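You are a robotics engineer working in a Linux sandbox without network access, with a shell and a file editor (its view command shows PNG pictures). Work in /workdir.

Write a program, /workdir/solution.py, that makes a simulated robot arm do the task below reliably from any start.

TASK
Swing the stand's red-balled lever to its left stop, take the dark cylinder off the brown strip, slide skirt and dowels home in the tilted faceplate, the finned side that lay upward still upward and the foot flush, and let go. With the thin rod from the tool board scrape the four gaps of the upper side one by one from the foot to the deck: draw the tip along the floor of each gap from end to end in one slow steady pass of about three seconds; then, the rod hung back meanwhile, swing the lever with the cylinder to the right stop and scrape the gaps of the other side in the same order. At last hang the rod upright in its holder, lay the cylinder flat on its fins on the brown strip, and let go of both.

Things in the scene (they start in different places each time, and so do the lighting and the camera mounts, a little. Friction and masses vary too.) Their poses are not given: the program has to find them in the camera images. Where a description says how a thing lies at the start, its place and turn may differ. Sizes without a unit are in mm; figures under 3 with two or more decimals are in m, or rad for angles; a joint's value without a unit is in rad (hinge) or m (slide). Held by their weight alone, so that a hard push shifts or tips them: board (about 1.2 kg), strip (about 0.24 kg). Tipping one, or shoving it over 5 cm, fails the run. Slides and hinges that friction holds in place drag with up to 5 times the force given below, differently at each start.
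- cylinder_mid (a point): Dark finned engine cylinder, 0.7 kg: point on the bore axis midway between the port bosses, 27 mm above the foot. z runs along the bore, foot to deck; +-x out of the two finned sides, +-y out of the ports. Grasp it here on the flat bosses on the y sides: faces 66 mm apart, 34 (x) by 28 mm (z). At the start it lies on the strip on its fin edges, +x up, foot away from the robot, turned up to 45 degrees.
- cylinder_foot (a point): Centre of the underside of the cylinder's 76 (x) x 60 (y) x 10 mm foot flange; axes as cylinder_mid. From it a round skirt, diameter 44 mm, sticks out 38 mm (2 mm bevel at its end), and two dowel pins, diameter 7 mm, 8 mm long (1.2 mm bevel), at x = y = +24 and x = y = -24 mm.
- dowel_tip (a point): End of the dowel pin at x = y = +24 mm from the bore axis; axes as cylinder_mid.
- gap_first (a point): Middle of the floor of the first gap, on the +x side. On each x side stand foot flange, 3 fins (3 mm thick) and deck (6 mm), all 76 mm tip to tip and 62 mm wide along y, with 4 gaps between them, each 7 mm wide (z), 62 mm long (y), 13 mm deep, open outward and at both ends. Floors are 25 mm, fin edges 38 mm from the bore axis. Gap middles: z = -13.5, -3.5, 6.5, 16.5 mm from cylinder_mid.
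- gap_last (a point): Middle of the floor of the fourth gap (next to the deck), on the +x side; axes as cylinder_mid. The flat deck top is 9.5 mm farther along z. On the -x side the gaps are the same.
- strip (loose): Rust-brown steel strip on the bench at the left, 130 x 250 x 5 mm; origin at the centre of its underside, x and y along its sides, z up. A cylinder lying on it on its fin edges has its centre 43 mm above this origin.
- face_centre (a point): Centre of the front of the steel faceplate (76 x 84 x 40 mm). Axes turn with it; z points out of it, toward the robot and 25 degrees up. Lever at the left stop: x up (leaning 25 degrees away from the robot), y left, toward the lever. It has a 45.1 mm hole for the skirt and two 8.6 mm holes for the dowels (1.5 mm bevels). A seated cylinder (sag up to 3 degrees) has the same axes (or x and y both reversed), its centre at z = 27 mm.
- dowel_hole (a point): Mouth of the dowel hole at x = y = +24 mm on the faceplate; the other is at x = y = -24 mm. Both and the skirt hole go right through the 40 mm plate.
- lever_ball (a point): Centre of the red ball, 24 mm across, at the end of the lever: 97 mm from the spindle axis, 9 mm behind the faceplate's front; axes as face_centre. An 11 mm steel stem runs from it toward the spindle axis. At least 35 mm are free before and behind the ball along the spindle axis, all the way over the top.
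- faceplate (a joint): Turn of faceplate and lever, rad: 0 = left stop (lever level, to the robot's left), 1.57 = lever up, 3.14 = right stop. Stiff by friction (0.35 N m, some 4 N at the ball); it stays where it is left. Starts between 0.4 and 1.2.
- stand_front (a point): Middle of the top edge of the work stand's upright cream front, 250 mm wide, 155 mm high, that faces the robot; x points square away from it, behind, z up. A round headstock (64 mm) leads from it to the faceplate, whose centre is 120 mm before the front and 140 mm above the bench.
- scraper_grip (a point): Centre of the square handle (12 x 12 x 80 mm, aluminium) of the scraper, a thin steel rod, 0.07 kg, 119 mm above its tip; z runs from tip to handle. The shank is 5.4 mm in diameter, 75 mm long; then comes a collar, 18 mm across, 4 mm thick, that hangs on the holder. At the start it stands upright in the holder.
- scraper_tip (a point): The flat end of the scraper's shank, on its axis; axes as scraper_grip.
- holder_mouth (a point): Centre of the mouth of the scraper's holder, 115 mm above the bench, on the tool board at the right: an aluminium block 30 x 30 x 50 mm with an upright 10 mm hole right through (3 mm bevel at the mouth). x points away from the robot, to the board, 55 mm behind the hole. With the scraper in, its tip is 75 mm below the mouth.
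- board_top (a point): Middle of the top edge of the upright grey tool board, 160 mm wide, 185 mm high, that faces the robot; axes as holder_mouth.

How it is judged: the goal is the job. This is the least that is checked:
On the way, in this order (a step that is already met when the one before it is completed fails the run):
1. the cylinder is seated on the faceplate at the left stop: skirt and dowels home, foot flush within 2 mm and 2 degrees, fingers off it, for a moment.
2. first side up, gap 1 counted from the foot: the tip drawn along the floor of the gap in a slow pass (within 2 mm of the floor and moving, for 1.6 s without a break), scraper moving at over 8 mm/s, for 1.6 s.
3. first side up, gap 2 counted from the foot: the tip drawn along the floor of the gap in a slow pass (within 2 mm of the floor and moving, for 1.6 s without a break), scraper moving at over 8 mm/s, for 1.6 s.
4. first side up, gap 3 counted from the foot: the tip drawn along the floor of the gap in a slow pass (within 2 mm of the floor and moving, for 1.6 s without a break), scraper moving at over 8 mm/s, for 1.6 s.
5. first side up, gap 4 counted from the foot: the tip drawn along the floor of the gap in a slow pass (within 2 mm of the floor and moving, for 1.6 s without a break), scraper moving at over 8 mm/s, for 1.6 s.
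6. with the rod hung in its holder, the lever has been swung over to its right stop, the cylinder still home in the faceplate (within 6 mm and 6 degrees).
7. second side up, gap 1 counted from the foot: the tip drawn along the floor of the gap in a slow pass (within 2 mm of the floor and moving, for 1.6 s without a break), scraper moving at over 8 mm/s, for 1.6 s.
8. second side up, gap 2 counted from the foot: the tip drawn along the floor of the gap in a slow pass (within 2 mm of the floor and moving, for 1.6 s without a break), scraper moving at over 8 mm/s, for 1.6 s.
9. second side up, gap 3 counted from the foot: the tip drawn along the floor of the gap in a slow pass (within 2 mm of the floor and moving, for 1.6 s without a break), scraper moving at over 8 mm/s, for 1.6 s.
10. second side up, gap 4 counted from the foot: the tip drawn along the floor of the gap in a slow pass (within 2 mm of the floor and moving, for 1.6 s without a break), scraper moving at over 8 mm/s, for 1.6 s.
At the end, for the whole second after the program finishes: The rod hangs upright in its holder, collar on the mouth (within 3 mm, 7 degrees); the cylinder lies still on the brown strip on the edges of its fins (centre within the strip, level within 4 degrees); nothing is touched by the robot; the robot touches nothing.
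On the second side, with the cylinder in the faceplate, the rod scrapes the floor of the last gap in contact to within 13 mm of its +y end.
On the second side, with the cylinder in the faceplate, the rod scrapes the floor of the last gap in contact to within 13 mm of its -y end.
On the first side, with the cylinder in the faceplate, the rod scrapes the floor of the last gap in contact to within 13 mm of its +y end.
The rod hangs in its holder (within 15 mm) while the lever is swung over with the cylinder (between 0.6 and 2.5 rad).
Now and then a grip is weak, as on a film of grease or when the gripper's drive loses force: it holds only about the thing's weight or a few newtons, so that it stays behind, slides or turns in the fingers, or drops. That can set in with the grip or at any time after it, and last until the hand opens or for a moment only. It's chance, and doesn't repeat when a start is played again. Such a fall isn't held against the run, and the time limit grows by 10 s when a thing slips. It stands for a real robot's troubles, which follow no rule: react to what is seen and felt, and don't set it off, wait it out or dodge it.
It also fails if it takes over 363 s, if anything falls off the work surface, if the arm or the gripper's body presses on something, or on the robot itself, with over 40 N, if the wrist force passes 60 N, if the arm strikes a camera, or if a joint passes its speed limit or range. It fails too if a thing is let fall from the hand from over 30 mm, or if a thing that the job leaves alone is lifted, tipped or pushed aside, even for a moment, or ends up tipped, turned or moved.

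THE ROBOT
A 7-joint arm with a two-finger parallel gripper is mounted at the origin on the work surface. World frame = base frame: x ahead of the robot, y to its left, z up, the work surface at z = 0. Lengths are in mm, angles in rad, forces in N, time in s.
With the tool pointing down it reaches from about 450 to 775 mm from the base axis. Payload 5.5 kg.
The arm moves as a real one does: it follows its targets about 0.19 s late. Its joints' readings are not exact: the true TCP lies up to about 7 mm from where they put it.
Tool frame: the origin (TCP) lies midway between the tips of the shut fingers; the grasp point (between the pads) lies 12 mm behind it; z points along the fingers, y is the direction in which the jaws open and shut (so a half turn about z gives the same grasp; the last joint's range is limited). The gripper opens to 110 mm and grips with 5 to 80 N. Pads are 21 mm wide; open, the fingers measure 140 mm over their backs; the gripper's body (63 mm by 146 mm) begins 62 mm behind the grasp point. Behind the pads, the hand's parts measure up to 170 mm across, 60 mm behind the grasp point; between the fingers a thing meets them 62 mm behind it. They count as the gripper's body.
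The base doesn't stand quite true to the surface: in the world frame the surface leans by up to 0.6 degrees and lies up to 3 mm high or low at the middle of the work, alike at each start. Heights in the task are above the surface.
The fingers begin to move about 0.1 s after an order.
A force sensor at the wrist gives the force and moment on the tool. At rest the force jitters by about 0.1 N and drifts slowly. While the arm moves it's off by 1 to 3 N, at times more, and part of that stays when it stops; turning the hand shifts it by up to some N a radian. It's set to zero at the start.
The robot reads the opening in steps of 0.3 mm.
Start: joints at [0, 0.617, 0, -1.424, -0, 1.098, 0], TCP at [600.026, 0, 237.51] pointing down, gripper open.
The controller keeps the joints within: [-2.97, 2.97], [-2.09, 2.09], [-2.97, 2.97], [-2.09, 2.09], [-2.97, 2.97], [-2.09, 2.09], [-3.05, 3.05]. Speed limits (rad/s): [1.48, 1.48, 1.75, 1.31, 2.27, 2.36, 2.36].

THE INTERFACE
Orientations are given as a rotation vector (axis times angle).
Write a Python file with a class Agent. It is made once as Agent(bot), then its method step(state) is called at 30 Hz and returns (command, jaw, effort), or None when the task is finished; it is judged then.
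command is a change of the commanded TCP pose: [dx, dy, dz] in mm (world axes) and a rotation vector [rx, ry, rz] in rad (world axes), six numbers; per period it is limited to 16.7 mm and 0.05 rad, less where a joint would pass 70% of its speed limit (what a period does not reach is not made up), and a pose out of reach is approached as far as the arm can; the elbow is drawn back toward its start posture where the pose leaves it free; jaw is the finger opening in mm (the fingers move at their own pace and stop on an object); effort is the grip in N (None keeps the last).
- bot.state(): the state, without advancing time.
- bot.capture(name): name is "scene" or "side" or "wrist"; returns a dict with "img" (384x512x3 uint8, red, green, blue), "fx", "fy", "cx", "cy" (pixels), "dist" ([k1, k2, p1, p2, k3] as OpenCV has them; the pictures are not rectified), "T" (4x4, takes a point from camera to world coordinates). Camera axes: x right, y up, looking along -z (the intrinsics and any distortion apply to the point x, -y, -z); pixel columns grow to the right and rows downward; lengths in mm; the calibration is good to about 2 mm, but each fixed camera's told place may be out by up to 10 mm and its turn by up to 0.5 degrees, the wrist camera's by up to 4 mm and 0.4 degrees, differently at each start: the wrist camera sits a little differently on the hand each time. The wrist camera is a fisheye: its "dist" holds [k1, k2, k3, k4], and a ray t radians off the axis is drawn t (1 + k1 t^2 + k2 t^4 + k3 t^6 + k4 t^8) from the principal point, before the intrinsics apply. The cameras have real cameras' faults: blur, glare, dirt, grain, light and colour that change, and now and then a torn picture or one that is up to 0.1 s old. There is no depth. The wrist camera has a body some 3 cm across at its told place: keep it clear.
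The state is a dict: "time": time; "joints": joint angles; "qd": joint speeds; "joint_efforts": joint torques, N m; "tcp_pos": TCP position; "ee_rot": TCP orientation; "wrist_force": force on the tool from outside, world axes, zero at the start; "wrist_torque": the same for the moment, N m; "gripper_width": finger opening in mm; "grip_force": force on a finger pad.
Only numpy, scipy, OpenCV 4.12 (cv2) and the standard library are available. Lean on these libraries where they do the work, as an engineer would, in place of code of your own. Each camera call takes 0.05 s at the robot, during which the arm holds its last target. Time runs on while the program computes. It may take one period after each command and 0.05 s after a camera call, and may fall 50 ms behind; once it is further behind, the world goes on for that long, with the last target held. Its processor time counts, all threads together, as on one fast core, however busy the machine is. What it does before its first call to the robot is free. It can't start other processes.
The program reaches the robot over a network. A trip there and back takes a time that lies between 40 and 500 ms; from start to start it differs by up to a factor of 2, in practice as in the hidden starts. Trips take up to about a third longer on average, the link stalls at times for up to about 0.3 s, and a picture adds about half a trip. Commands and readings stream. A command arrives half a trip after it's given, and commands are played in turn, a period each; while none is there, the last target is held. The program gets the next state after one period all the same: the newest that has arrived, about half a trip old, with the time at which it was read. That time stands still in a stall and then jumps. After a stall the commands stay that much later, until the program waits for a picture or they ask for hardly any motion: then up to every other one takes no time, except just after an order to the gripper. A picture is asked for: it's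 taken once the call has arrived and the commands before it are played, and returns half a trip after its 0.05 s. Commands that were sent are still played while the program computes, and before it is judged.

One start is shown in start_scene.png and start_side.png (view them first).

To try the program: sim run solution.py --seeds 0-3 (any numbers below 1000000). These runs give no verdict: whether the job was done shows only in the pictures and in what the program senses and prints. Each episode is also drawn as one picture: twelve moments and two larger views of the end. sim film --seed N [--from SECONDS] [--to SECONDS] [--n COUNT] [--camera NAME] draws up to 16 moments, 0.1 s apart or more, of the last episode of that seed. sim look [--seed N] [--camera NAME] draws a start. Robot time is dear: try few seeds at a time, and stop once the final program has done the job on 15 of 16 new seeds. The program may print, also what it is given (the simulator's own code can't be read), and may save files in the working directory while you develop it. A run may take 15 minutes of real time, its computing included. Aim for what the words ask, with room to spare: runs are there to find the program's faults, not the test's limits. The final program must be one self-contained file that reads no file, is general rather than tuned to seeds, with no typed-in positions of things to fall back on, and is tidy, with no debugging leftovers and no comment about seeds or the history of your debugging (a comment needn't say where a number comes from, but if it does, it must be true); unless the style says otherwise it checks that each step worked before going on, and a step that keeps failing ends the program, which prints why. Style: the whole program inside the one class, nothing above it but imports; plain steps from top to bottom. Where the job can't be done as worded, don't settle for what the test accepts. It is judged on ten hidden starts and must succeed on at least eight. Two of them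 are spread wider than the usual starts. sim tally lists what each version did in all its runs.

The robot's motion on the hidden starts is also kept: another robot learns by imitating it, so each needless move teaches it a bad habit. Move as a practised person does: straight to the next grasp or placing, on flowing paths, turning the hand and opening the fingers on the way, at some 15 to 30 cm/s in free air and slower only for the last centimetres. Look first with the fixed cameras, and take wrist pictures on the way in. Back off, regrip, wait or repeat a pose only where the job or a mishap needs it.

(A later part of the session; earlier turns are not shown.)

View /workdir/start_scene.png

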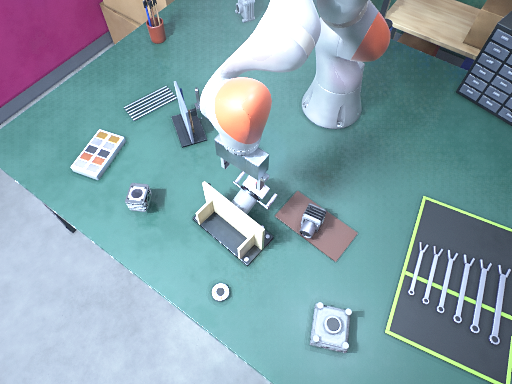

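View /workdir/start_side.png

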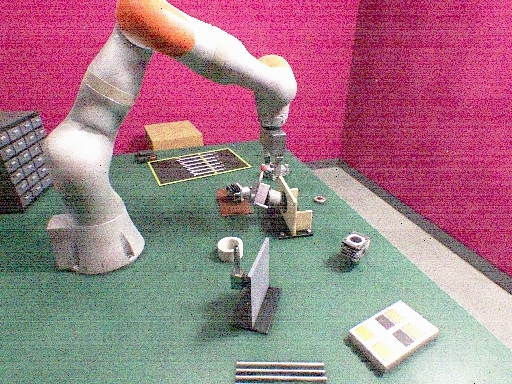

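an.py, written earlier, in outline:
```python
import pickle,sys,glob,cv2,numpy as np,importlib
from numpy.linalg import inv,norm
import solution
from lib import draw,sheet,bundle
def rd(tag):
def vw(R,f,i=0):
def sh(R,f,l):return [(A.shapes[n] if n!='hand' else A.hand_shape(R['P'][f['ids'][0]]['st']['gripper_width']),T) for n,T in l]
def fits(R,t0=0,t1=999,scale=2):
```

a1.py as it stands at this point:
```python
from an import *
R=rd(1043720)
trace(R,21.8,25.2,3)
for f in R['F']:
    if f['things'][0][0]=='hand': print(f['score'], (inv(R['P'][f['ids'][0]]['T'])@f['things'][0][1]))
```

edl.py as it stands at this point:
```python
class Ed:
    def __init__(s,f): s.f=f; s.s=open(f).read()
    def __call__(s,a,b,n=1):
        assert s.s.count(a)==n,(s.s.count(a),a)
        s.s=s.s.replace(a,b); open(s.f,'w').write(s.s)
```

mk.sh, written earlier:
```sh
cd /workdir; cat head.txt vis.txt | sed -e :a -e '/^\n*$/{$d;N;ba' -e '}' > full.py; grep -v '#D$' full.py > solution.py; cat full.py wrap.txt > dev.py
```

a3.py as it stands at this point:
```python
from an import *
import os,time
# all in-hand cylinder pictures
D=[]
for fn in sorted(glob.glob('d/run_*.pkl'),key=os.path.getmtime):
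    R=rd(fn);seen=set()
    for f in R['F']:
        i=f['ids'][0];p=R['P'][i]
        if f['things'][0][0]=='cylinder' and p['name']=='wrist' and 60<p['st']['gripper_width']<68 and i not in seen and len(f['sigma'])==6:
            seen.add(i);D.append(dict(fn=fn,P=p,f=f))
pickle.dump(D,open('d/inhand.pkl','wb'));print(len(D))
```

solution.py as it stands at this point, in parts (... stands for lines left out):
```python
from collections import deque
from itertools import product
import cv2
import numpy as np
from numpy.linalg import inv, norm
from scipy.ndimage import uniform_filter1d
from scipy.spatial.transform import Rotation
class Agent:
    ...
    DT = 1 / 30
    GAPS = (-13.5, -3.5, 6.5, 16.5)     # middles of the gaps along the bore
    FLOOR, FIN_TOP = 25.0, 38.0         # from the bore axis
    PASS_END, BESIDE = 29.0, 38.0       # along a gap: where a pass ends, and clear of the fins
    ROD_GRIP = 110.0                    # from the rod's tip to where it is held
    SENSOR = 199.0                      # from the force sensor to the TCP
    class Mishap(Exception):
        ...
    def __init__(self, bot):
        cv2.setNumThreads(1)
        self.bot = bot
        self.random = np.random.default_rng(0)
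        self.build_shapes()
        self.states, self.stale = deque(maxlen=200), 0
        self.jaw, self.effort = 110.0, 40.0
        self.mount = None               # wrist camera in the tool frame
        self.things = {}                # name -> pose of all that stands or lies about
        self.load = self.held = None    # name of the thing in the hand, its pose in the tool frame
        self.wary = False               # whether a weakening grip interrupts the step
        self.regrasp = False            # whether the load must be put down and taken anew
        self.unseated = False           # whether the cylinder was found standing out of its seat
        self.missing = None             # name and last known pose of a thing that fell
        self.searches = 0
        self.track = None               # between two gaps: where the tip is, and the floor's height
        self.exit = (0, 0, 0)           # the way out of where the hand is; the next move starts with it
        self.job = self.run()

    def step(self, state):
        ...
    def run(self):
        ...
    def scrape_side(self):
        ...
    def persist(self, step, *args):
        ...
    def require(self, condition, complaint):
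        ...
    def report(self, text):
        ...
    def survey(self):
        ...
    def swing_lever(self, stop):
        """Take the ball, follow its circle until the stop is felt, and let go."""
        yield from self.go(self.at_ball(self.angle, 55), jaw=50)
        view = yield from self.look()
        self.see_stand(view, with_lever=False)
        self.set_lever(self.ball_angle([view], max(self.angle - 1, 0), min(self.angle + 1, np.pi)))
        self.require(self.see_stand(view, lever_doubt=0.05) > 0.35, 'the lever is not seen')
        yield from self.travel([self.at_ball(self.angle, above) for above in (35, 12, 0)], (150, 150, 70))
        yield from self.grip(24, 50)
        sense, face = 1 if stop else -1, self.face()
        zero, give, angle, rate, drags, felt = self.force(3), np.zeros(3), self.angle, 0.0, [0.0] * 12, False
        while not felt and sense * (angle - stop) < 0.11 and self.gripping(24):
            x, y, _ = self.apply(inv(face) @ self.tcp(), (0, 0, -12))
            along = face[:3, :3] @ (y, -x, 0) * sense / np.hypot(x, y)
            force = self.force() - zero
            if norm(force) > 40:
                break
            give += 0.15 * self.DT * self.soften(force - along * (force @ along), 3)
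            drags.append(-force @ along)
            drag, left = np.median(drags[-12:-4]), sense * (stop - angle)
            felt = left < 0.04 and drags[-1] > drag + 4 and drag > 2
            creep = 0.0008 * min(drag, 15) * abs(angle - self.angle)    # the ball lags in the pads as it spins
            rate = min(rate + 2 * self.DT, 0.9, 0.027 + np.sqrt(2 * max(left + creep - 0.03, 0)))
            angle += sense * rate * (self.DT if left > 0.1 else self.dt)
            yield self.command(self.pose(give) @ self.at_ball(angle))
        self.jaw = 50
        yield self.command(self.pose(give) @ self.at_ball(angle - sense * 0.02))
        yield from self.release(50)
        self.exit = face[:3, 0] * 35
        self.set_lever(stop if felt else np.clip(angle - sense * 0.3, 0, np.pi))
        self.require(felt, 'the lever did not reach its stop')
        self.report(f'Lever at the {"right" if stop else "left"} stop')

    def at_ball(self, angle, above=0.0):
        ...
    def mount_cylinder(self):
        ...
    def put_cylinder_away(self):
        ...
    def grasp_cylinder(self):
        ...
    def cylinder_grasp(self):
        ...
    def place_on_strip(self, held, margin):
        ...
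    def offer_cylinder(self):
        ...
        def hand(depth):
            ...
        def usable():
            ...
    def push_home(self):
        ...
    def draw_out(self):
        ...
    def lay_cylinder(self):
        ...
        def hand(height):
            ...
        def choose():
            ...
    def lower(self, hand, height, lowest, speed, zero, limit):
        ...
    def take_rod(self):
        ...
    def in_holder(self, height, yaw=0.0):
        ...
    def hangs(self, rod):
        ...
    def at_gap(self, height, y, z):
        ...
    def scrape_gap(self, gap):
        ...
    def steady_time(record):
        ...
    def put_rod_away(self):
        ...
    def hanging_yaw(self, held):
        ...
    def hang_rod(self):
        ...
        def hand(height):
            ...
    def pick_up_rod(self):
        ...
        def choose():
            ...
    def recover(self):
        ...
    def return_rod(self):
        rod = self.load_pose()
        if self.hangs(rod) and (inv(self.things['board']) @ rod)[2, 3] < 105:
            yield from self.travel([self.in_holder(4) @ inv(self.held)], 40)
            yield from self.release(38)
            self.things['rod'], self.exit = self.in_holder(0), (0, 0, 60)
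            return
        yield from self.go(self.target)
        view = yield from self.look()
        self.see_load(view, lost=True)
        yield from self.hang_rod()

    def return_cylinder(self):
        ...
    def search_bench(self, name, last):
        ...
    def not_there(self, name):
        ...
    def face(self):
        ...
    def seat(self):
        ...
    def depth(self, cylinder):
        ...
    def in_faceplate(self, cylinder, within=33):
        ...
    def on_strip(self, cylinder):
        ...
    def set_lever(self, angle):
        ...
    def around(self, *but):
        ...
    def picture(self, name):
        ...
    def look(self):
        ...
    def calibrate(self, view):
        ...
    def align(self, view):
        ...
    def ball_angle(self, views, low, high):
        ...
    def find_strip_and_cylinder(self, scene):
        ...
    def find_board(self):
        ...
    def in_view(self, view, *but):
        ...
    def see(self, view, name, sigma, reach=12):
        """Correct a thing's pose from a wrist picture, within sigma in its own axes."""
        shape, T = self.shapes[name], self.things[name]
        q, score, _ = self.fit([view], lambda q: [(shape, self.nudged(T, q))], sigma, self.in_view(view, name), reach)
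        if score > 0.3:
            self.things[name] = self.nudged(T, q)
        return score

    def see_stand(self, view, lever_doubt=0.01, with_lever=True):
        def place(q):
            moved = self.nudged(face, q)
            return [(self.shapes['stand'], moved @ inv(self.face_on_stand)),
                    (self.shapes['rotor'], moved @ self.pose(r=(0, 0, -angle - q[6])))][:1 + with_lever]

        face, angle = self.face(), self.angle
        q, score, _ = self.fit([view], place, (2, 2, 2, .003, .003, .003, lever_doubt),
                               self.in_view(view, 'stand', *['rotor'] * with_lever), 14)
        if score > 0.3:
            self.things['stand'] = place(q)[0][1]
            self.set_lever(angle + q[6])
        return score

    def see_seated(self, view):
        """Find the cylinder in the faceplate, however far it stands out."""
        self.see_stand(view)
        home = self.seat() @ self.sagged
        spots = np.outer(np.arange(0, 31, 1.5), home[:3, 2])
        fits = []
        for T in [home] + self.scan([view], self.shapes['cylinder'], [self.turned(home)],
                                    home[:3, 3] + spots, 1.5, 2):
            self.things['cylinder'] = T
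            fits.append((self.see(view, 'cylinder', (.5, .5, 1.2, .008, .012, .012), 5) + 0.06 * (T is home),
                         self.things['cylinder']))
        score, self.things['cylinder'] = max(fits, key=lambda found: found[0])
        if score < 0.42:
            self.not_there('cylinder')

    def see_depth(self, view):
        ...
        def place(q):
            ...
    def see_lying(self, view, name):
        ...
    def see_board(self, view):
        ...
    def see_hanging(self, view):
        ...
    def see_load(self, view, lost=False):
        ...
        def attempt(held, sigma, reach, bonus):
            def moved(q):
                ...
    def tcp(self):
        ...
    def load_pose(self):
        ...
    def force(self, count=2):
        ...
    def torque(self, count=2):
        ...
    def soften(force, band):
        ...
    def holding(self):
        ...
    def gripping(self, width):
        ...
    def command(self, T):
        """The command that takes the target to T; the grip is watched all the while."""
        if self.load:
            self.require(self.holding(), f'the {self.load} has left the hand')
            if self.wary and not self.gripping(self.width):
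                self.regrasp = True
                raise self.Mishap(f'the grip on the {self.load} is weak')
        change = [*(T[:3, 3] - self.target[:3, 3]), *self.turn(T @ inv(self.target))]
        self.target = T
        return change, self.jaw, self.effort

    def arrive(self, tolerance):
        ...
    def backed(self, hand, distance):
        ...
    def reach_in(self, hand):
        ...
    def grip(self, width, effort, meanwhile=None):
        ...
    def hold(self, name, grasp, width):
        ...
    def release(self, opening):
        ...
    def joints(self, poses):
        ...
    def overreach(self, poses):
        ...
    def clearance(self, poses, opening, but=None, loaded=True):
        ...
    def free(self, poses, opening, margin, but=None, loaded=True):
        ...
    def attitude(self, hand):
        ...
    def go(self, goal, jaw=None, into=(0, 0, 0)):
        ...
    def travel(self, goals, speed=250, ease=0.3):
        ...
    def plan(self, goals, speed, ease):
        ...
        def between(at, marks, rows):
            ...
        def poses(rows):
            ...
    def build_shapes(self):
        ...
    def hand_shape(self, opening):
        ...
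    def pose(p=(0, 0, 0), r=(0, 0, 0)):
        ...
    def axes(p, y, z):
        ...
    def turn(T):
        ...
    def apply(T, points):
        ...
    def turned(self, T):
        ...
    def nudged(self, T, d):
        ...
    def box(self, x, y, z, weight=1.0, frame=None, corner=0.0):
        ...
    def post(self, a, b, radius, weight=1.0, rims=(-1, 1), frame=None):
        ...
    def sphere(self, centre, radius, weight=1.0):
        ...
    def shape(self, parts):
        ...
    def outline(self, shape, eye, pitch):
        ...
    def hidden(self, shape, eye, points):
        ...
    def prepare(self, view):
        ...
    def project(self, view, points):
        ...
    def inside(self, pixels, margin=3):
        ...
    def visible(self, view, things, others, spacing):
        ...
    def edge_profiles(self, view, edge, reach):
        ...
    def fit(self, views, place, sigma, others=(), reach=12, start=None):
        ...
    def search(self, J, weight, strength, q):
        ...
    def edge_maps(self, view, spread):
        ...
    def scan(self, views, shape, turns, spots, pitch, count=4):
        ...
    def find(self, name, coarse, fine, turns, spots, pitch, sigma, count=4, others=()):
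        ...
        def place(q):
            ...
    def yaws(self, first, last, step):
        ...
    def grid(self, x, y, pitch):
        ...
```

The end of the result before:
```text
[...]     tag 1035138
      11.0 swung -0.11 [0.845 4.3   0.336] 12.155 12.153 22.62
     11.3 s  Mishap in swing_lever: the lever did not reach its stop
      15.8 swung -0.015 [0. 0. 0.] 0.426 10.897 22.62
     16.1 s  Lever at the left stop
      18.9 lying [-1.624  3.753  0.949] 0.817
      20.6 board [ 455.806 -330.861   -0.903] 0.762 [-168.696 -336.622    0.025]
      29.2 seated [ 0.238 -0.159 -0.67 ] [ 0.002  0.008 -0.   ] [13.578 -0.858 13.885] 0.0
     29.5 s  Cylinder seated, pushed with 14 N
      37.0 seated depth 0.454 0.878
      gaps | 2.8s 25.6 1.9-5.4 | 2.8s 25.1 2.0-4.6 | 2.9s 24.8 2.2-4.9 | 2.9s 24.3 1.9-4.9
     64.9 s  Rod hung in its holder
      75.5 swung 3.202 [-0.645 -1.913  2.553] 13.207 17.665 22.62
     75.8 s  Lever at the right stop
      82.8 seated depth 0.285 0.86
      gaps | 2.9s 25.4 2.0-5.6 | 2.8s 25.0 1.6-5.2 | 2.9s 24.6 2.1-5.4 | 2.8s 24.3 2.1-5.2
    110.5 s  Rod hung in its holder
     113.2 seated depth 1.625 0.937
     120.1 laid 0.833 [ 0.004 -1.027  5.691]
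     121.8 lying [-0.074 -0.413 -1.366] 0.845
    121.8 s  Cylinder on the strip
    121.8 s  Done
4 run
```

```bash
cd /workdir && awk '/^seed 9: ran/,0' o1.txt | head -18 | cut -c1-200; awk '/^seed 11: ran/,0' o1.txt | head -18 | cut -c1-200; cat > a1.py <<'EOF'
from an import *
R=rd(1046244)
trace(R,3.5,6,4)
R2=rd(1035138)
trace(R2,4.5,11.3,6)
sheet(fits(R,0,9)+fits(R2,2,6),2,'m.png')
R3=rd(1076772)
trace(R3,12,14.5,4);trace(R3,79,82,4)
EOF
python3 a1.py
```

View /workdir/m.png

```text
seed 9: ran (115.6 s, 1.59 s of it while the program computed)
  peaks (forces smoothed over 0.04 s; joint_speed as a share of its limit): {'wrist_N': 27.47, 'joint_speed': 0.58}
  printed:
    tag 1046244
       0.5 strip [582.256 345.682  -0.001] [  7.147 343.139  44.638] 0.561
       0.5 stand [609.499  33.624  -0.565] 0.701 0.995
       1.1 go 1 0 [66.342 31.871]
       3.1 see stand [ 0.278  0.059  0.204  0.    -0.    -0.001 -0.   ] 0.683 0.995
       3.1 see stand [-0.044 -0.082 -0.022  0.    -0.001 -0.001 -0.044] 0.624 -0.084
       5.8 swung -0.084 [0. 0. 0.] 0.0 0.0 0.348
      6.0 s  Mishap in swing_lever: the lever did not reach its stop
       6.0 go 14 0 [12.55  34.036]
       6.0   arcs [ 5.45   9.497 30.431 20.424 10.691 25.075 13.343  8.168 29.594 18.988  8.287  8.12   4.595  0.   ]
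       8.8 see stand [ 0.771  0.308 -0.185  0.    -0.002 -0.001 -0.   ] 0.767 0.216
       8.8 see stand [ 0.654 -0.107  0.4    0.001 -0.001 -0.     0.003] 0.802 0.983
      13.3 swung -0.016 [-0.218  0.385  0.448] 10.927 16.439 22.62
     13.6 s  Lever at the left stop
      13.6 go 1 0 [33.657 34.534]
seed 11: ran (123.23 s, 1.34 s of it while the program computed)
  peaks (forces smoothed over 0.04 s; joint_speed as a share of its limit): {'wrist_N': 35.3, 'joint_speed': 0.54}
  printed:
    tag 1035138
       0.7 strip [507.664 277.135  -0.   ] [-173.699  259.94    42.188] 0.735
       0.7 stand [669.928 -21.786   0.539] 0.718 0.545
       1.2 go 1 0 [53.145 31.962]
       3.5 see stand [-0.146  1.053  0.419 -0.002  0.001 -0.001 -0.   ] 0.694 0.545
       3.5 see stand [ 0.136  0.001  0.059 -0.002  0.001 -0.     0.094] 0.691 0.414
      11.0 swung -0.11 [0.845 4.3   0.336] 12.155 12.153 22.62
     11.3 s  Mishap in swing_lever: the lever did not reach its stop
      11.3 go 14 125.0 [12.478 34.276]
      11.3   arcs [  5.519   9.497  29.475  19.796  10.683  24.44   12.515   8.088  29.926  18.539   7.356   7.975   4.311 125.   ]
      13.7 see stand [-0.138  0.006 -0.513  0.    -0.001 -0.     0.   ] 0.696 0.19
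      13.7 see stand [ 0.386 -0.159  0.251  0.002  0.    -0.001 -0.004] 0.714 0.001
      15.8 swung -0.015 [0. 0. 0.] 0.426 10.897 22.62
     16.1 s  Lever at the left stop
      16.1 go 1 0 [33.29  34.534]
3.52 [  40.77  395.49 -412.59] err [-14.35   0.19 -35.85] F [-1.47 -1.96 -0.39] M [-0.63 -0.02  0.02] w50.1 g0
3.65 [  48.26  395.52 -393.93] err [-16.5    0.31 -41.09] F [-0.24 -1.01  0.03] M [-0.64  0.    0.02] w50.1 g0
3.77 [  55.74  395.55 -375.28] err [-17.47   0.38 -43.6 ] F [-1.27 -0.49  0.69] M [-0.65  0.01  0.02] w50.1 g0
3.92 [  63.04  395.57 -356.58] err [-16.95   0.4  -42.85] F [-1.39 -1.5   0.43] M [-0.63  0.01  0.01] w50.1 g0
4.05 [  67.4   395.58 -337.46] err [-13.87   0.38 -43.43] F [-0.85 -0.94  0.78] M [-0.64  0.01  0.  ] w50.1 g0
4.18 [  67.93  395.58 -320.99] err [ -7.28   0.33 -41.26] F [ 0.39 -1.    0.03] M [-0.63  0.04  0.01] w50.1 g0
4.32 [  67.93  395.58 -312.08] err [ -2.41   0.26 -31.37] F [-0.36 -1.27  0.48] M [-0.63  0.04  0.01] w50.1 g0
4.45 [  67.93  395.58 -309.86] err [ -0.64   0.15 -16.98] F [-0.02 -0.33  1.34] M [-0.64  0.03  0.01] w50.1 g0
4.58 [  67.93  395.58 -309.84] err [-0.17  0.02 -6.25] F [-0.29 -1.25  1.26] M [-0.64  0.02  0.02] w50.1 g0
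4.71 [  67.93  395.58 -309.84] err [-0.05  0.   -1.86] F [-0.86 -0.99  0.62] M [-0.64  0.02  0.02] w50.1 g0
4.85 [  67.93  395.58 -309.84] err [-0.02 -0.01 -0.4 ] F [-0.75 -1.09  0.72] M [-0.64  0.03  0.01] w43.2 g0
4.97 [  67.93  395.58 -309.84] err [-0.01 -0.01 -0.11] F [-0.8  -1.18  0.56] M [-0.63  0.    0.01] w28.2 g0
5.12 [  67.93  395.58 -309.84] err [-0.01 -0.02 -0.01] F [-0.58 -1.28  0.44] M [-0.64  0.01  0.02] w20.9 g0
5.25 [  67.93  395.58 -309.84] err [-0.01 -0.    0.  ] F [-0.71 -1.19  0.22] M [-0.63  0.01  0.03] w1.7 g0
5.38 [  67.93  395.58 -309.84] err [-0.01 -0.01  0.01] F [-0.83 -1.19  0.38] M [-0.62  0.01  0.03] w0.3 g0
5.52 [  67.93  395.58 -309.84] err [-0.01 -0.    0.01] F [-0.74 -1.21  0.24] M [-0.62  0.03  0.01] w0.3 g0
5.65 [  67.93  395.58 -309.84] err [-0.   -0.    0.01] F [-0.81 -1.29  0.42] M [-0.64  0.01  0.01] w0.3 g0
5.78 [  68.08  395.58 -311.77] err [-0.15 -0.01  1.94] F [-0.8  -1.03  0.18] M [-0.64  0.    0.01] w0.3 g0
5.91 [  68.08  395.58 -311.77] err [-0.15 -0.    1.91] F [-0.74 -1.3   0.88] M [-0.62  0.01  0.01] w0.3 g0
4.52 [ 161.97  444.32 -384.43] err [-0.07  0.03 -4.06] F [ 1.01 -0.07  0.61] M [-0.63 -0.01  0.02] w50.1 g0
4.72 [ 161.97  444.32 -384.43] err [-0.02 -0.   -0.47] F [ 0.72 -0.01  0.06] M [-0.62 -0.    0.01] w50.1 g0
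4.92 [ 161.97  444.32 -384.43] err [-0.    0.   -0.07] F [ 0.82  0.01 -0.23] M [-0.63 -0.01  0.  ] w27.1 g0
5.12 [ 162.81  444.32 -382.45] err [-0.85 -0.1  -2.  ] F [ 0.89 -2.01 -1.34] M [-0.27 -0.04  0.03] w22.6 g50
5.33 [ 166.06  444.32 -373.32] err [ -4.07  -0.08 -11.05] F [-1.88 -3.39 -9.18] M [-0.   -0.52  0.03] w22.6 g50
5.53 [ 168.98  444.3  -360.87] err [ -5.2   -0.02 -19.99] F [  4.81  -4.1  -15.42] M [0.2  0.56 0.04] w22.6 g50
5.72 [ 170.36  444.24 -352.33] err [ -2.37   0.04 -18.71] F [ 19.35  -5.01 -21.31] M [0.28 3.23 0.09] w22.6 g50
5.92 [ 171.31  444.2  -348.18] err [ -0.13   0.1  -12.02] F [ 30.15  -2.06 -20.58] M [-0.16  4.98  0.05] w22.6 g50
6.12 [ 172.17  444.24 -347.67] err [ 0.51  0.12 -4.94] F [ 30.03   0.36 -17.81] M [-0.7   5.05  0.02] w22.6 g50
6.33 [ 172.91  444.32 -347.18] err [ 0.36  0.05 -2.13] F [ 23.31   0.68 -15.55] M [-0.75  3.83  0.  ] w22.6 g50
6.53 [ 173.39  444.37 -346.68] err [ 0.12  0.   -1.67] F [ 15.11  -1.05 -13.96] M [-0.54  2.29 -0.01] w22.6 g50
6.72 [ 173.65  444.39 -346.16] err [ 0.03 -0.   -1.57] F [  8.67  -2.   -13.36] M [-0.32  1.11 -0.03] w22.6 g50
6.92 [ 173.74  444.39 -345.64] err [ 0.05  0.01 -1.52] F [  4.32  -2.9  -13.  ] M [-0.15  0.4  -0.04] w22.6 g50
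7.12 [ 173.75  444.39 -345.11] err [ 0.12  0.02 -1.5 ] F [  3.26  -3.4  -12.41] M [-0.13  0.15 -0.03] w22.6 g50
7.33 [ 173.74  444.39 -344.59] err [ 0.18  0.02 -1.5 ] F [  3.    -3.25 -12.2 ] M [-0.15  0.13 -0.03] w22.6 g50
7.53 [ 173.73  444.39 -344.07] err [ 0.24  0.02 -1.51] F [  3.61  -3.02 -12.72] M [-0.14  0.22 -0.02] w22.6 g50
7.72 [ 173.73  444.39 -343.54] err [ 0.28  0.03 -1.51] F [  3.98  -2.93 -12.59] M [-0.16  0.34 -0.02] w22.6 g50
7.92 [ 173.74  444.38 -343.02] err [ 0.31  0.03 -1.51] F [  4.73  -2.96 -12.72] M [-0.17  0.47 -0.02] w22.6 g50
8.12 [ 173.76  444.38 -342.5 ] err [ 0.33  0.04 -1.54] F [  5.14  -2.78 -12.8 ] M [-0.19  0.54 -0.02] w22.6 g50
8.32 [ 173.78  444.38 -341.97] err [ 0.34  0.04 -1.52] F [  5.41  -2.32 -12.76] M [-0.22  0.59 -0.02] w22.6 g50
8.53 [ 173.81  444.38 -341.45] err [ 0.34  0.04 -1.52] F [  5.66  -2.31 -12.42] M [-0.24  0.64  0.  ] w22.6 g50
8.72 [ 173.84  444.38 -340.92] err [ 0.35  0.05 -1.52] F [  5.84  -2.55 -12.5 ] M [-0.24  0.66 -0.  ] w22.6 g50
8.93 [ 173.86  444.38 -340.4 ] err [ 0.36  0.05 -1.52] F [  5.84  -2.4  -12.74] M [-0.25  0.66 -0.  ] w22.6 g50
9.12 [ 173.88  444.38 -339.87] err [ 0.37  0.05 -1.53] F [  5.52  -2.42 -12.53] M [-0.26  0.67 -0.01] w22.6 g50
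9.32 [ 173.9   444.38 -339.35] err [ 0.38  0.05 -1.52] F [  6.    -2.29 -12.57] M [-0.28  0.69  0.  ] w22.6 g50
9.52 [ 173.92  444.38 -338.82] err [ 0.39  0.05 -1.54] F [  6.18  -2.12 -12.66] M [-0.28  0.71  0.  ] w22.6 g50
9.72 [ 173.93  444.38 -338.3 ] err [ 0.39  0.05 -1.52] F [  6.14  -2.25 -12.7 ] M [-0.28  0.71 -0.01] w22.6 g50
9.92 [ 173.95  444.38 -337.77] err [ 0.4   0.06 -1.54] F [  6.13  -2.52 -12.57] M [-0.29  0.72 -0.01] w22.6 g50
10.12 [ 173.96  444.38 -337.25] err [ 0.41  0.06 -1.51] F [  6.46  -2.5  -12.58] M [-0.29  0.73 -0.  ] w22.6 g50
10.32 [ 173.96  444.38 -336.72] err [ 0.42  0.06 -1.52] F [  6.38  -2.23 -12.6 ] M [-0.3   0.72 -0.01] w22.6 g50
10.53 [ 173.97  444.38 -336.2 ] err [ 0.42  0.06 -1.51] F [  6.64  -1.97 -12.51] M [-0.29  0.72 -0.  ] w22.6 g50
10.72 [ 173.97  444.39 -335.67] err [ 0.43  0.06 -1.51] F [  6.26  -2.07 -12.26] M [-0.29  0.75  0.01] w22.6 g50
10.93 [ 173.96  444.39 -335.15] err [ 0.45  0.05 -1.51] F [  6.25  -2.11 -12.4 ] M [-0.29  0.74  0.01] w22.6 g50
11.12 [ 174.15  444.39 -337.08] err [0.25 0.06 0.95] F [  6.27  -2.03 -12.4 ] M [-0.29  0.75  0.01] w22.6 g50
12.31 [-207.66  426.35  -32.09] err [0.05 0.1  0.64] F [ 2.03  0.8  -1.92] M [-0.22  0.23 -0.02] w65.8 g80
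12.44 [-207.7   426.04  -40.79] err [-0.03  0.36  9.25] F [ 2.08  0.85 -1.93] M [-0.23  0.26 -0.02] w65.8 g80
12.57 [-210.74  417.85  -63.03] err [-0.66  6.29 28.4 ] F [0.98 0.4  6.94] M [-0.    0.07  0.  ] w65.8 g80
12.71 [-224.26  388.54  -90.18] err [-1.06 26.76 39.61] F [0.81 1.   8.14] M [-0.06  0.06  0.  ] w65.8 g80
12.84 [-246.51  341.96 -117.94] err [ 0.33 53.74 35.18] F [-0.12  2.39  5.9 ] M [-0.19  0.06 -0.01] w65.8 g80
12.97 [-268.07  289.92 -146.99] err [ 2.86 71.77 27.77] F [0.1  2.71 5.86] M [-0.22  0.05 -0.03] w65.8 g80
13.11 [-272.69  276.52 -154.3 ] err [ 4.19 54.71 18.15] F [0.33 2.04 6.55] M [-0.12  0.03 -0.  ] w65.8 g80
13.24 [-272.69  276.52 -154.3 ] err [ 2.2  24.97  8.26] F [-1.55 -1.7   5.56] M [ 0.11 -0.24  0.01] w65.8 g80
13.38 [-272.69  276.52 -154.3 ] err [0.22 6.78 2.33] F [-0.25 -0.9   5.06] M [ 0.03 -0.32  0.  ] w65.8 g80
13.51 [-272.69  276.52 -154.3 ] err [0.05 1.59 0.67] F [-1.06  0.09  5.65] M [-0.1 -0.3  0. ] w65.8 g80
14.03 [-274.    277.54 -152.61] err [-0.14 -1.74 -0.07] F [-0.14  0.94  5.82] M [-0.16 -0.3   0.  ] w65.8 g80
14.17 [-283.69  284.83 -139.93] err [ -1.35 -14.15  -1.56] F [-0.15  0.98  5.95] M [-0.15 -0.31 -0.  ] w65.8 g80
14.30 [-304.94  299.45 -111.06] err [ -2.35 -40.27  -5.1 ] F [-0.27 -0.01  5.48] M [-0.03 -0.32  0.  ] w65.8 g80
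14.43 [-328.9   313.93  -74.81] err [ -1.02 -63.23 -10.43] F [-0.45 -1.81  6.04] M [ 0.07 -0.27 -0.  ] w65.8 g80
79.00 [-291.1   449.42 -136.62] err [ 0.02 -0.04 -5.12] F [ 2.29 -0.17  0.72] M [-0.   -0.    0.02] w37.9 g0
79.13 [-291.1   449.42 -136.62] err [ 0.02 -0.05 -1.33] F [ 2.37 -0.15  0.49] M [-0.01 -0.01  0.04] w37.9 g0
79.27 [-291.1   449.42 -136.62] err [ 0.01 -0.02 -0.32] F [ 2.83 -0.29 -0.16] M [-0.01 -0.    0.03] w31.3 g0
79.40 [-291.1   449.42 -136.62] err [ 0.   -0.01 -0.08] F [ 2.69 -0.26  0.  ] M [-0.02 -0.01  0.04] w15.7 g0
79.53 [-291.1   449.42 -137.3 ] err [-0.01  0.01  0.64] F [ 2.64 -0.32 -1.13] M [0.01 0.02 0.04] w11.5 g70
79.67 [-291.32  449.28 -142.52] err [-0.02  0.    5.87] F [ 2.73  0.03 -0.06] M [-0.08 -0.02  0.03] w11.8 g52
79.80 [-295.52  446.5  -141.65] err [-0.17 -0.18  4.47] F [ 2.27 -0.15  0.63] M [-0.02 -0.01  0.03] w11.8 g2
79.93 [-299.25  443.99 -140.87] err [-0.35 -0.26  0.43] F [ 2.45 -0.1   0.56] M [-0.01 -0.    0.04] w11.5 g70
80.07 [-299.36  443.91 -140.84] err [-0.26 -0.17 -0.75] F [2.65 0.05 0.41] M [ 0.   -0.01  0.03] w11.5 g70
80.20 [-299.36  443.91 -140.84] err [-0.08 -0.08 -0.33] F [ 2.62 -0.3   0.66] M [-0.01  0.    0.04] w11.5 g70
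80.33 [-299.35  443.91 -142.54] err [-0.03 -0.02  1.61] F [ 2.61 -0.19  0.26] M [ 0.01 -0.01  0.03] w32.7 g0
80.47 [-299.31  443.88 -155.13] err [-0.05  0.02 14.26] F [ 2.73 -0.26  0.13] M [-0.01  0.    0.04] w37.6 g0
80.60 [-299.22  443.81 -182.68] err [-0.11  0.05 40.81] F [3.09 0.06 1.09] M [ 0.   -0.02  0.03] w37.9 g0
80.73 [-299.14  443.76 -214.89] err [-0.11  0.03 65.36] F [ 2.62 -0.77  2.42] M [-0.01 -0.01  0.02] w37.9 g0
80.87 [-299.18  443.79 -233.65] err [-0.12  0.11 64.18] F [ 2.55 -0.2   1.77] M [-0.01  0.    0.03] w37.9 g0
81.00 [-299.3   443.87 -229.61] err [-0.11  0.26 31.81] F [ 2.82  0.37 -1.15] M [0.   0.   0.03] w37.9 g0
81.13 [-299.36  443.91 -222.62] err [-0.09  0.32  1.09] F [ 3.74  0.27 -1.75] M [-0.01  0.    0.03] w37.9 g0
81.27 [-299.36  443.91 -221.84] err [-0.07  0.19 -6.78] F [ 2.52 -0.03 -1.21] M [-0.01 -0.    0.02] w37.9 g0
81.40 [-299.36  443.91 -221.84] err [ 0.    0.02 -3.49] F [ 2.7  -0.03  0.32] M [-0.    0.    0.03] w37.9 g0
81.53 [-298.77  444.31 -221.65] err [ 0.02 -0.03 -1.16] F [ 2.31 -0.34  0.42] M [-0.01  0.    0.03] w37.9 g0
81.97 [-278.24  457.49 -214.97] err [ 0.06 -0.08 -7.01] F [ 2.48 -0.39  0.06] M [-0.    0.01  0.03] w37.9 g0
```

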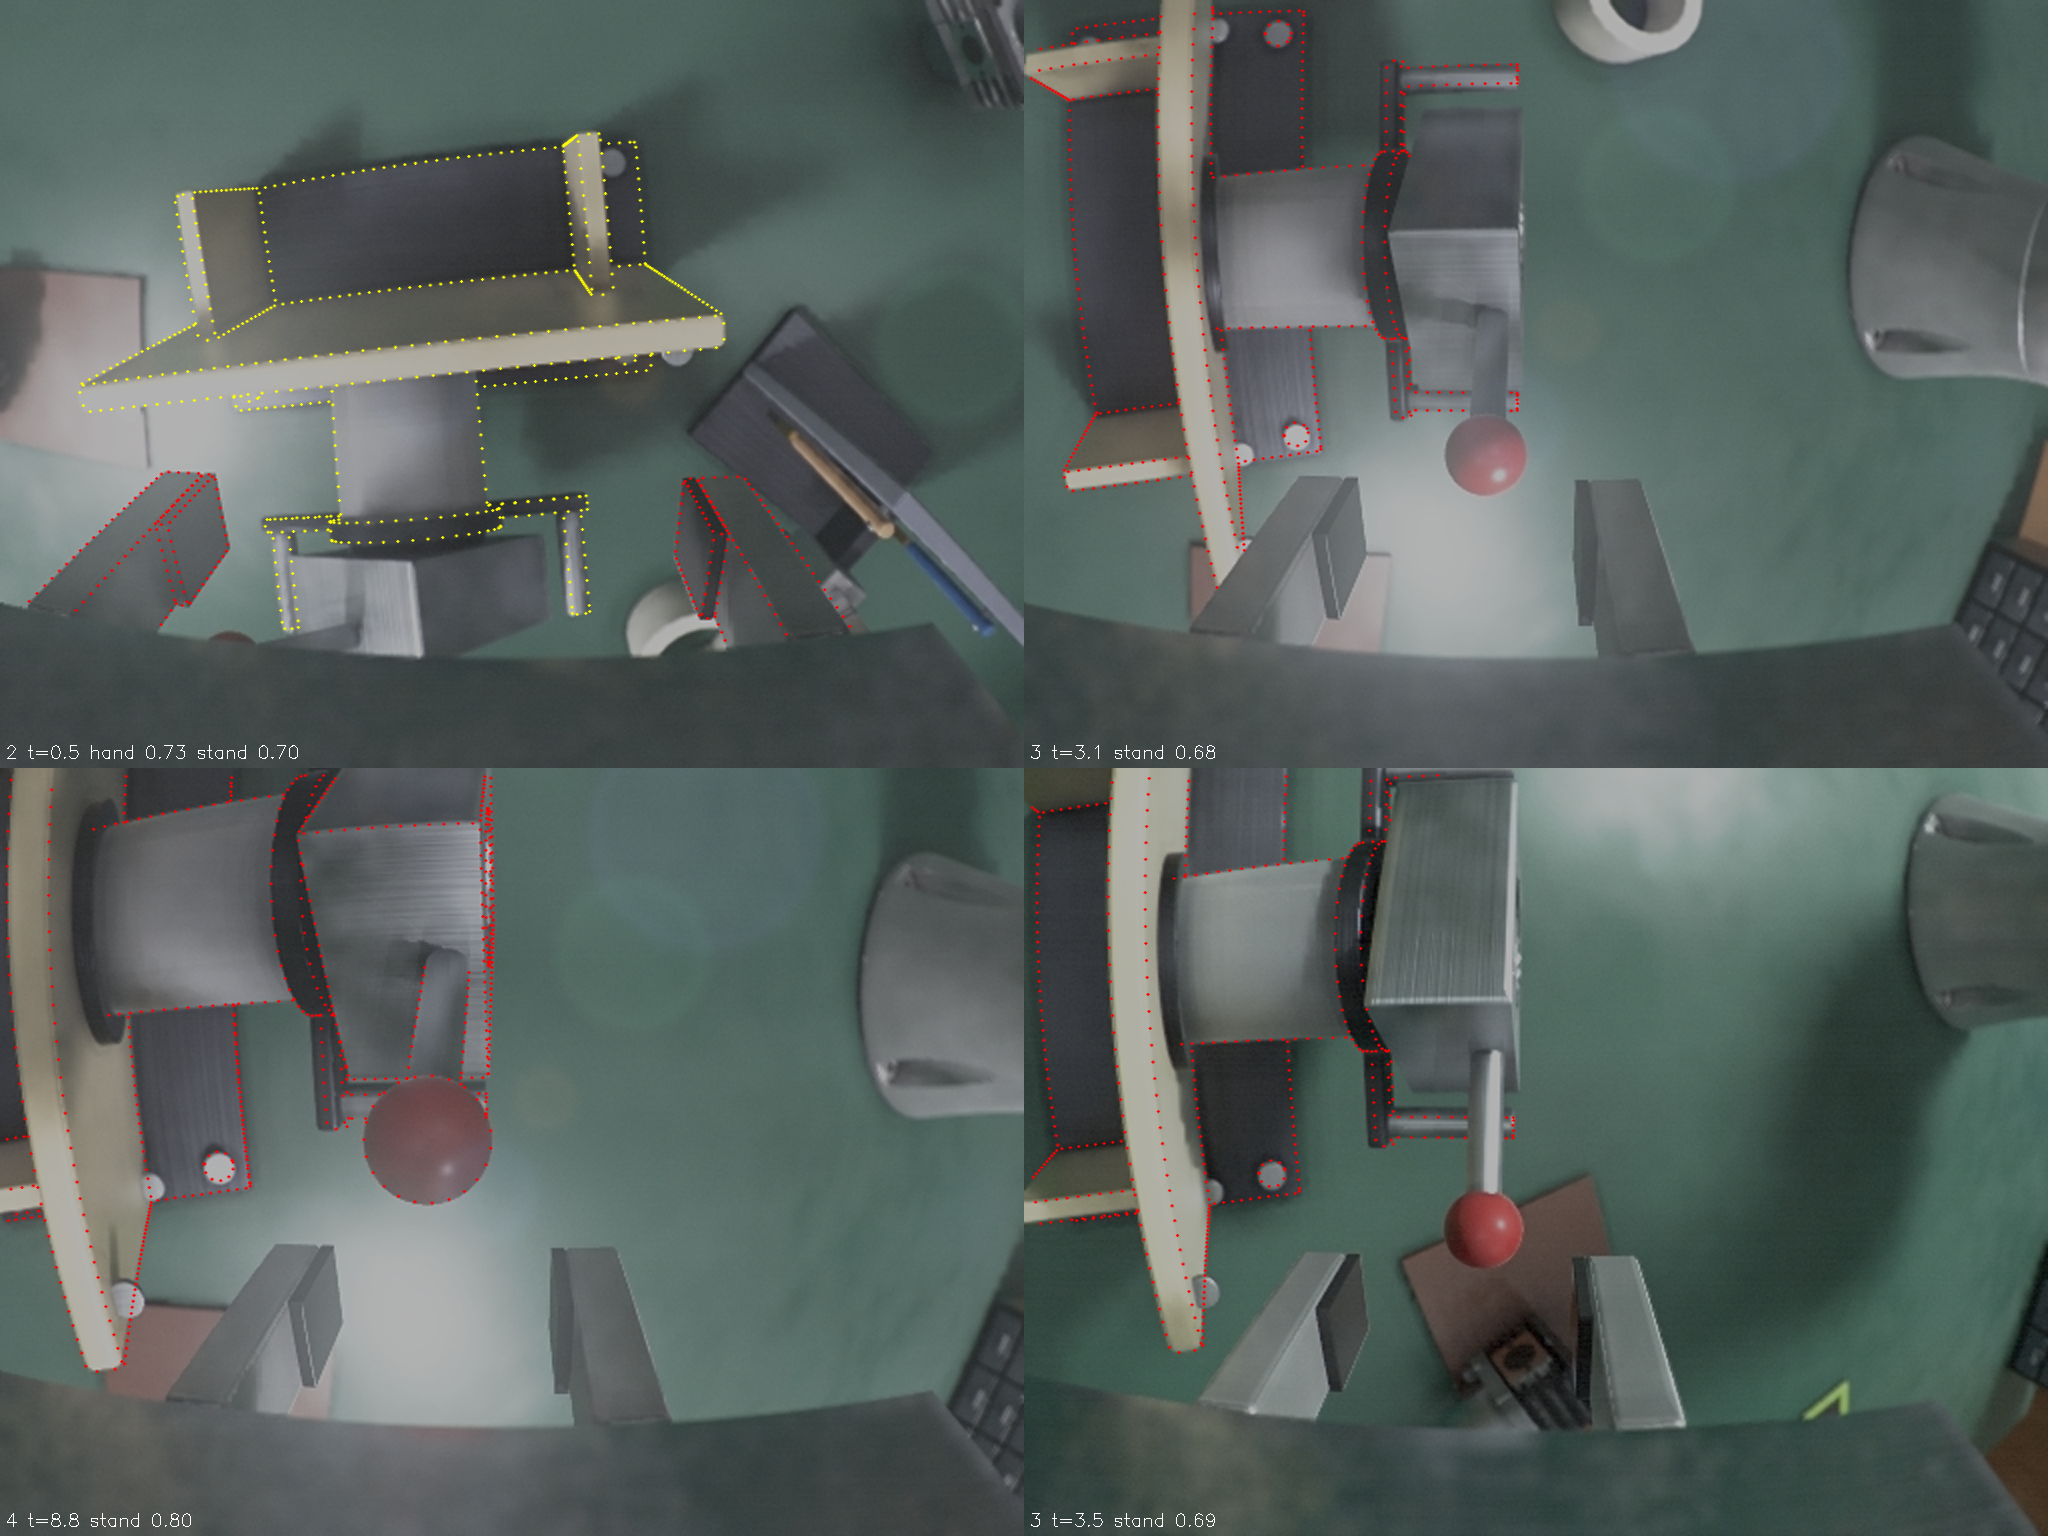

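```bash
cd /workdir && cat > ed3.py <<'EOF'
from edl import Ed
rep=Ed('head.txt')
rep("""        self.see_stand(view, with_lever=False)
        self.set_lever(self.ball_angle([view], max(self.angle - 1, 0), min(self.angle + 1, np.pi)))
        self.require(self.see_stand(view, lever_doubt=0.05) > 0.35, 'the lever is not seen')
""","""        self.see_lever(view)
""")
rep("""    def see_seated(self, view):""","""    def see_lever(self, view):
        \"\"\"Find the lever's angle: from the guess, the red of the ball and the edges, take what fits best.\"\"\"
        self.see_stand(view, with_lever=False)
        face, shape, fits = self.face(), self.shapes['rotor'], []
        low, high = max(self.angle - 1.3, 0), min(self.angle + 1.3, np.pi)
        turns = [self.turned(face) @ self.pose(r=(0, 0, -angle)) for angle in np.arange(low, high + 0.05, 0.07)]
        scanned = [np.arctan2(*(inv(face) @ T)[:2, 1]) for T in self.scan([view], shape, turns, face[None, :3, 3], 3, 2)]
        for angle in (self.angle, self.ball_angle([view], low, high), *scanned):
            q, score, _ = self.fit([view], lambda q: [(shape, face @ self.pose(r=(0, 0, -angle - q[0])))], (0.06,),
                                   self.around('rotor'), 10)
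            fits.append((score, (angle + q[0] + 1) % (2 * np.pi) - 1))
        score, angle = max(fits)
        self.say('lever', np.array(fits).T.ravel())  #D
        self.require(score > 0.35, 'the lever is not seen')
        self.set_lever(angle)
        self.see_stand(view)

    def see_seated(self, view):""")
rep("def see_stand(self, view, lever_doubt=0.01, with_lever=True):","def see_stand(self, view, with_lever=True):")
rep(".003, .003, .003, lever_doubt)",".003, .003, .003, .01)")
rep("""            give += 0.15 * self.DT * self.soften(force - along * (force @ along), 3)
""","""            across = force - along * (force @ along)
            give += 0.15 * self.DT * self.soften(across, 3)
""")
rep("rate = min(rate + 2 * self.DT, 0.9, 0.027 + np.sqrt(2 * max(left + creep - 0.03, 0)))",
    "rate = min(rate + 2 * self.DT, np.clip(1.9 - 0.1 * norm(across), 0.027, 0.9),\n                       0.027 + np.sqrt(2 * max(left + creep - 0.03, 0)))")
rep("""            if self.wary and not self.gripping(self.width):
""","""            if self.gripping(self.width):
                self.sound = self.state['time']
            elif self.wary and self.state['time'] > self.sound + 0.3:
""")
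rep("""        self.regrasp = False            # whether""","""        self.sound = 0.0                # when the grip was last felt to be sound
        self.regrasp = False            # whether""")
rep("""            yield from self.travel([self.in_holder(4) @ inv(self.held)], 40)
""","""            yield from self.travel([self.pose(self.in_holder(4)[:3, 3] - rod[:3, 3]) @ self.tcp()], 60)
""")
EOF
python3 ed3.py; sh mk.sh; cat > a6.py <<'EOF'
from an import *
import os,time
A.say=lambda *a:None
for fn in sorted(glob.glob('d/run_*.pkl'),key=os.path.getmtime):
    R=rd(fn)
    for j,f in enumerate(R['F']):
        if len(f['things'])==1 and f['things'][0][0]=='stand' and len(f['sigma'])==7:
            p=R['P'][f['ids'][0]];v=vw(R,f);v['robot']=[(A.hand_shape(p['st']['gripper_width']),f['hand'])]
            res=[]
            rot=[T for n,T in f['others'] if n=='rotor'][0]
            for d in (0,.3,-.5):
                A.things={n:T for n,T in f['others'] if n!='hand'};A.things['stand']=f['prior'][0][1];A.load=None
                a0=np.arctan2(*(inv(A.face())@rot)[:2,1]);A.set_lever(np.clip(a0+d,0,np.pi))
                sc=[]
                def fit(*a,**k):
                    r=type(A).fit(A,*a,**k)
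                    if len(a[2])==1:sc.append((round(np.arctan2(*(inv(A.face())@a[1](r[0])[0][1])[:2,1]),2),round(r[1],2)))
                    return r
                A.fit=fit;t=time.process_time();A.see_lever(v);del A.fit
                res.append(round(A.angle,3))
                if d==0:s0=sc;dt=time.process_time()-t
            print(fn[6:13],round(f['t']),round(a0,2),np.array(res),np.array(s0).ravel(),round(dt,2))
EOF
python3 a6.py
```

```text
1045688 3 0.7 [0.65 0.65 0.65] [0.65 0.76 0.65 0.76 0.65 0.76 0.45 0.59] 0.49
1059157 3 0.89 [0.86 0.86 0.86] [0.86 0.67 0.86 0.66 0.86 0.67 2.12 0.5 ] 0.5
1059157 75 -0.0 [-0. -0. -0.] [-0.01  0.62 -0.01  0.62 -0.01  0.62  1.27  0.44] 0.44
1056820 3 0.91 [0.88 0.88 0.88] [0.88 0.73 0.88 0.73 0.88 0.73 2.2  0.52] 0.49
1056820 76 0.0 [0. 0. 0.] [0.   0.74 0.   0.74 0.   0.74 1.22 0.45] 0.4
1049368 3 0.47 [0.45 0.45 0.45] [0.45 0.8  0.39 0.75 0.46 0.79 0.27 0.64] 0.49
1049368 60 -0.0 [-0.01 -0.01 -0.01] [-0.    0.74 -0.    0.74 -0.    0.74  1.21  0.46] 0.41
1059680 3 0.47 [0.43 0.43 0.43] [0.44 0.66 0.42 0.66 0.44 0.66 0.24 0.55] 0.47
1059680 59 -0.0 [0. 0. 0.] [0.   0.72 0.   0.72 0.   0.72 1.28 0.35] 0.43
1043720 3 1.21 [1.2 1.2 1.2] [1.2  0.6  1.2  0.6  1.2  0.6  2.42 0.36] 0.52
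1043720 62 -0.0 [-0.01 -0.01 -0.01] [-0.01  0.71 -0.01  0.71 -0.01  0.71  1.24  0.39] 0.44
1034342 4 0.65 [0.64 2.12 0.27] [0.65 0.53 0.65 0.53 0.65 0.53 0.27 0.53] 0.44
1034342 114 0.01 [-0.03 -0.03 -0.03] [-0.03  0.74 -0.03  0.74 -0.03  0.74  1.26  0.41] 0.44
1044232 3 0.82 [0.81 0.8  0.8 ] [0.82 0.84 0.8  0.85 0.8  0.85 1.88 0.47] 0.48
1044232 59 -0.0 [0. 0. 0.] [0.   0.85 0.   0.85 0.   0.85 1.23 0.47] 0.44
1046244 3 1.0 [0.99 0.99 0.99] [ 0.99  0.68 -0.16  0.48  0.99  0.68  1.89  0.49] 0.47
1046244 9 0.22 [0.98 0.98 0.98] [0.25 0.39 0.98 0.7  0.98 0.7  1.3  0.51] 0.43
1046244 63 -0.0 [-0. -0. -0.] [-0.    0.72 -0.    0.72 -0.    0.72  1.3   0.4 ] 0.38
1035138 4 0.55 [0.53 0.53 0.53] [0.53 0.77 0.43 0.68 0.53 0.77 0.26 0.5 ] 0.44
1035138 14 0.19 [ 0.  0. -0.] [ 0.07  0.62 -0.    0.7  -0.    0.7   1.54  0.54] 0.38
1035138 68 -0.0 [-0. -0. -0.] [-0.    0.72 -0.    0.72 -0.    0.72  1.27  0.42] 0.36
1076772 4 1.1 [1.09 1.09 1.09] [1.12 0.63 1.12 0.63 1.09 0.65 1.89 0.49] 0.47
1076772 68 0.0 [-0.01 -0.01 -0.01] [-0.01  0.65 -0.01  0.65 -0.01  0.65  1.22  0.39] 0.38
```

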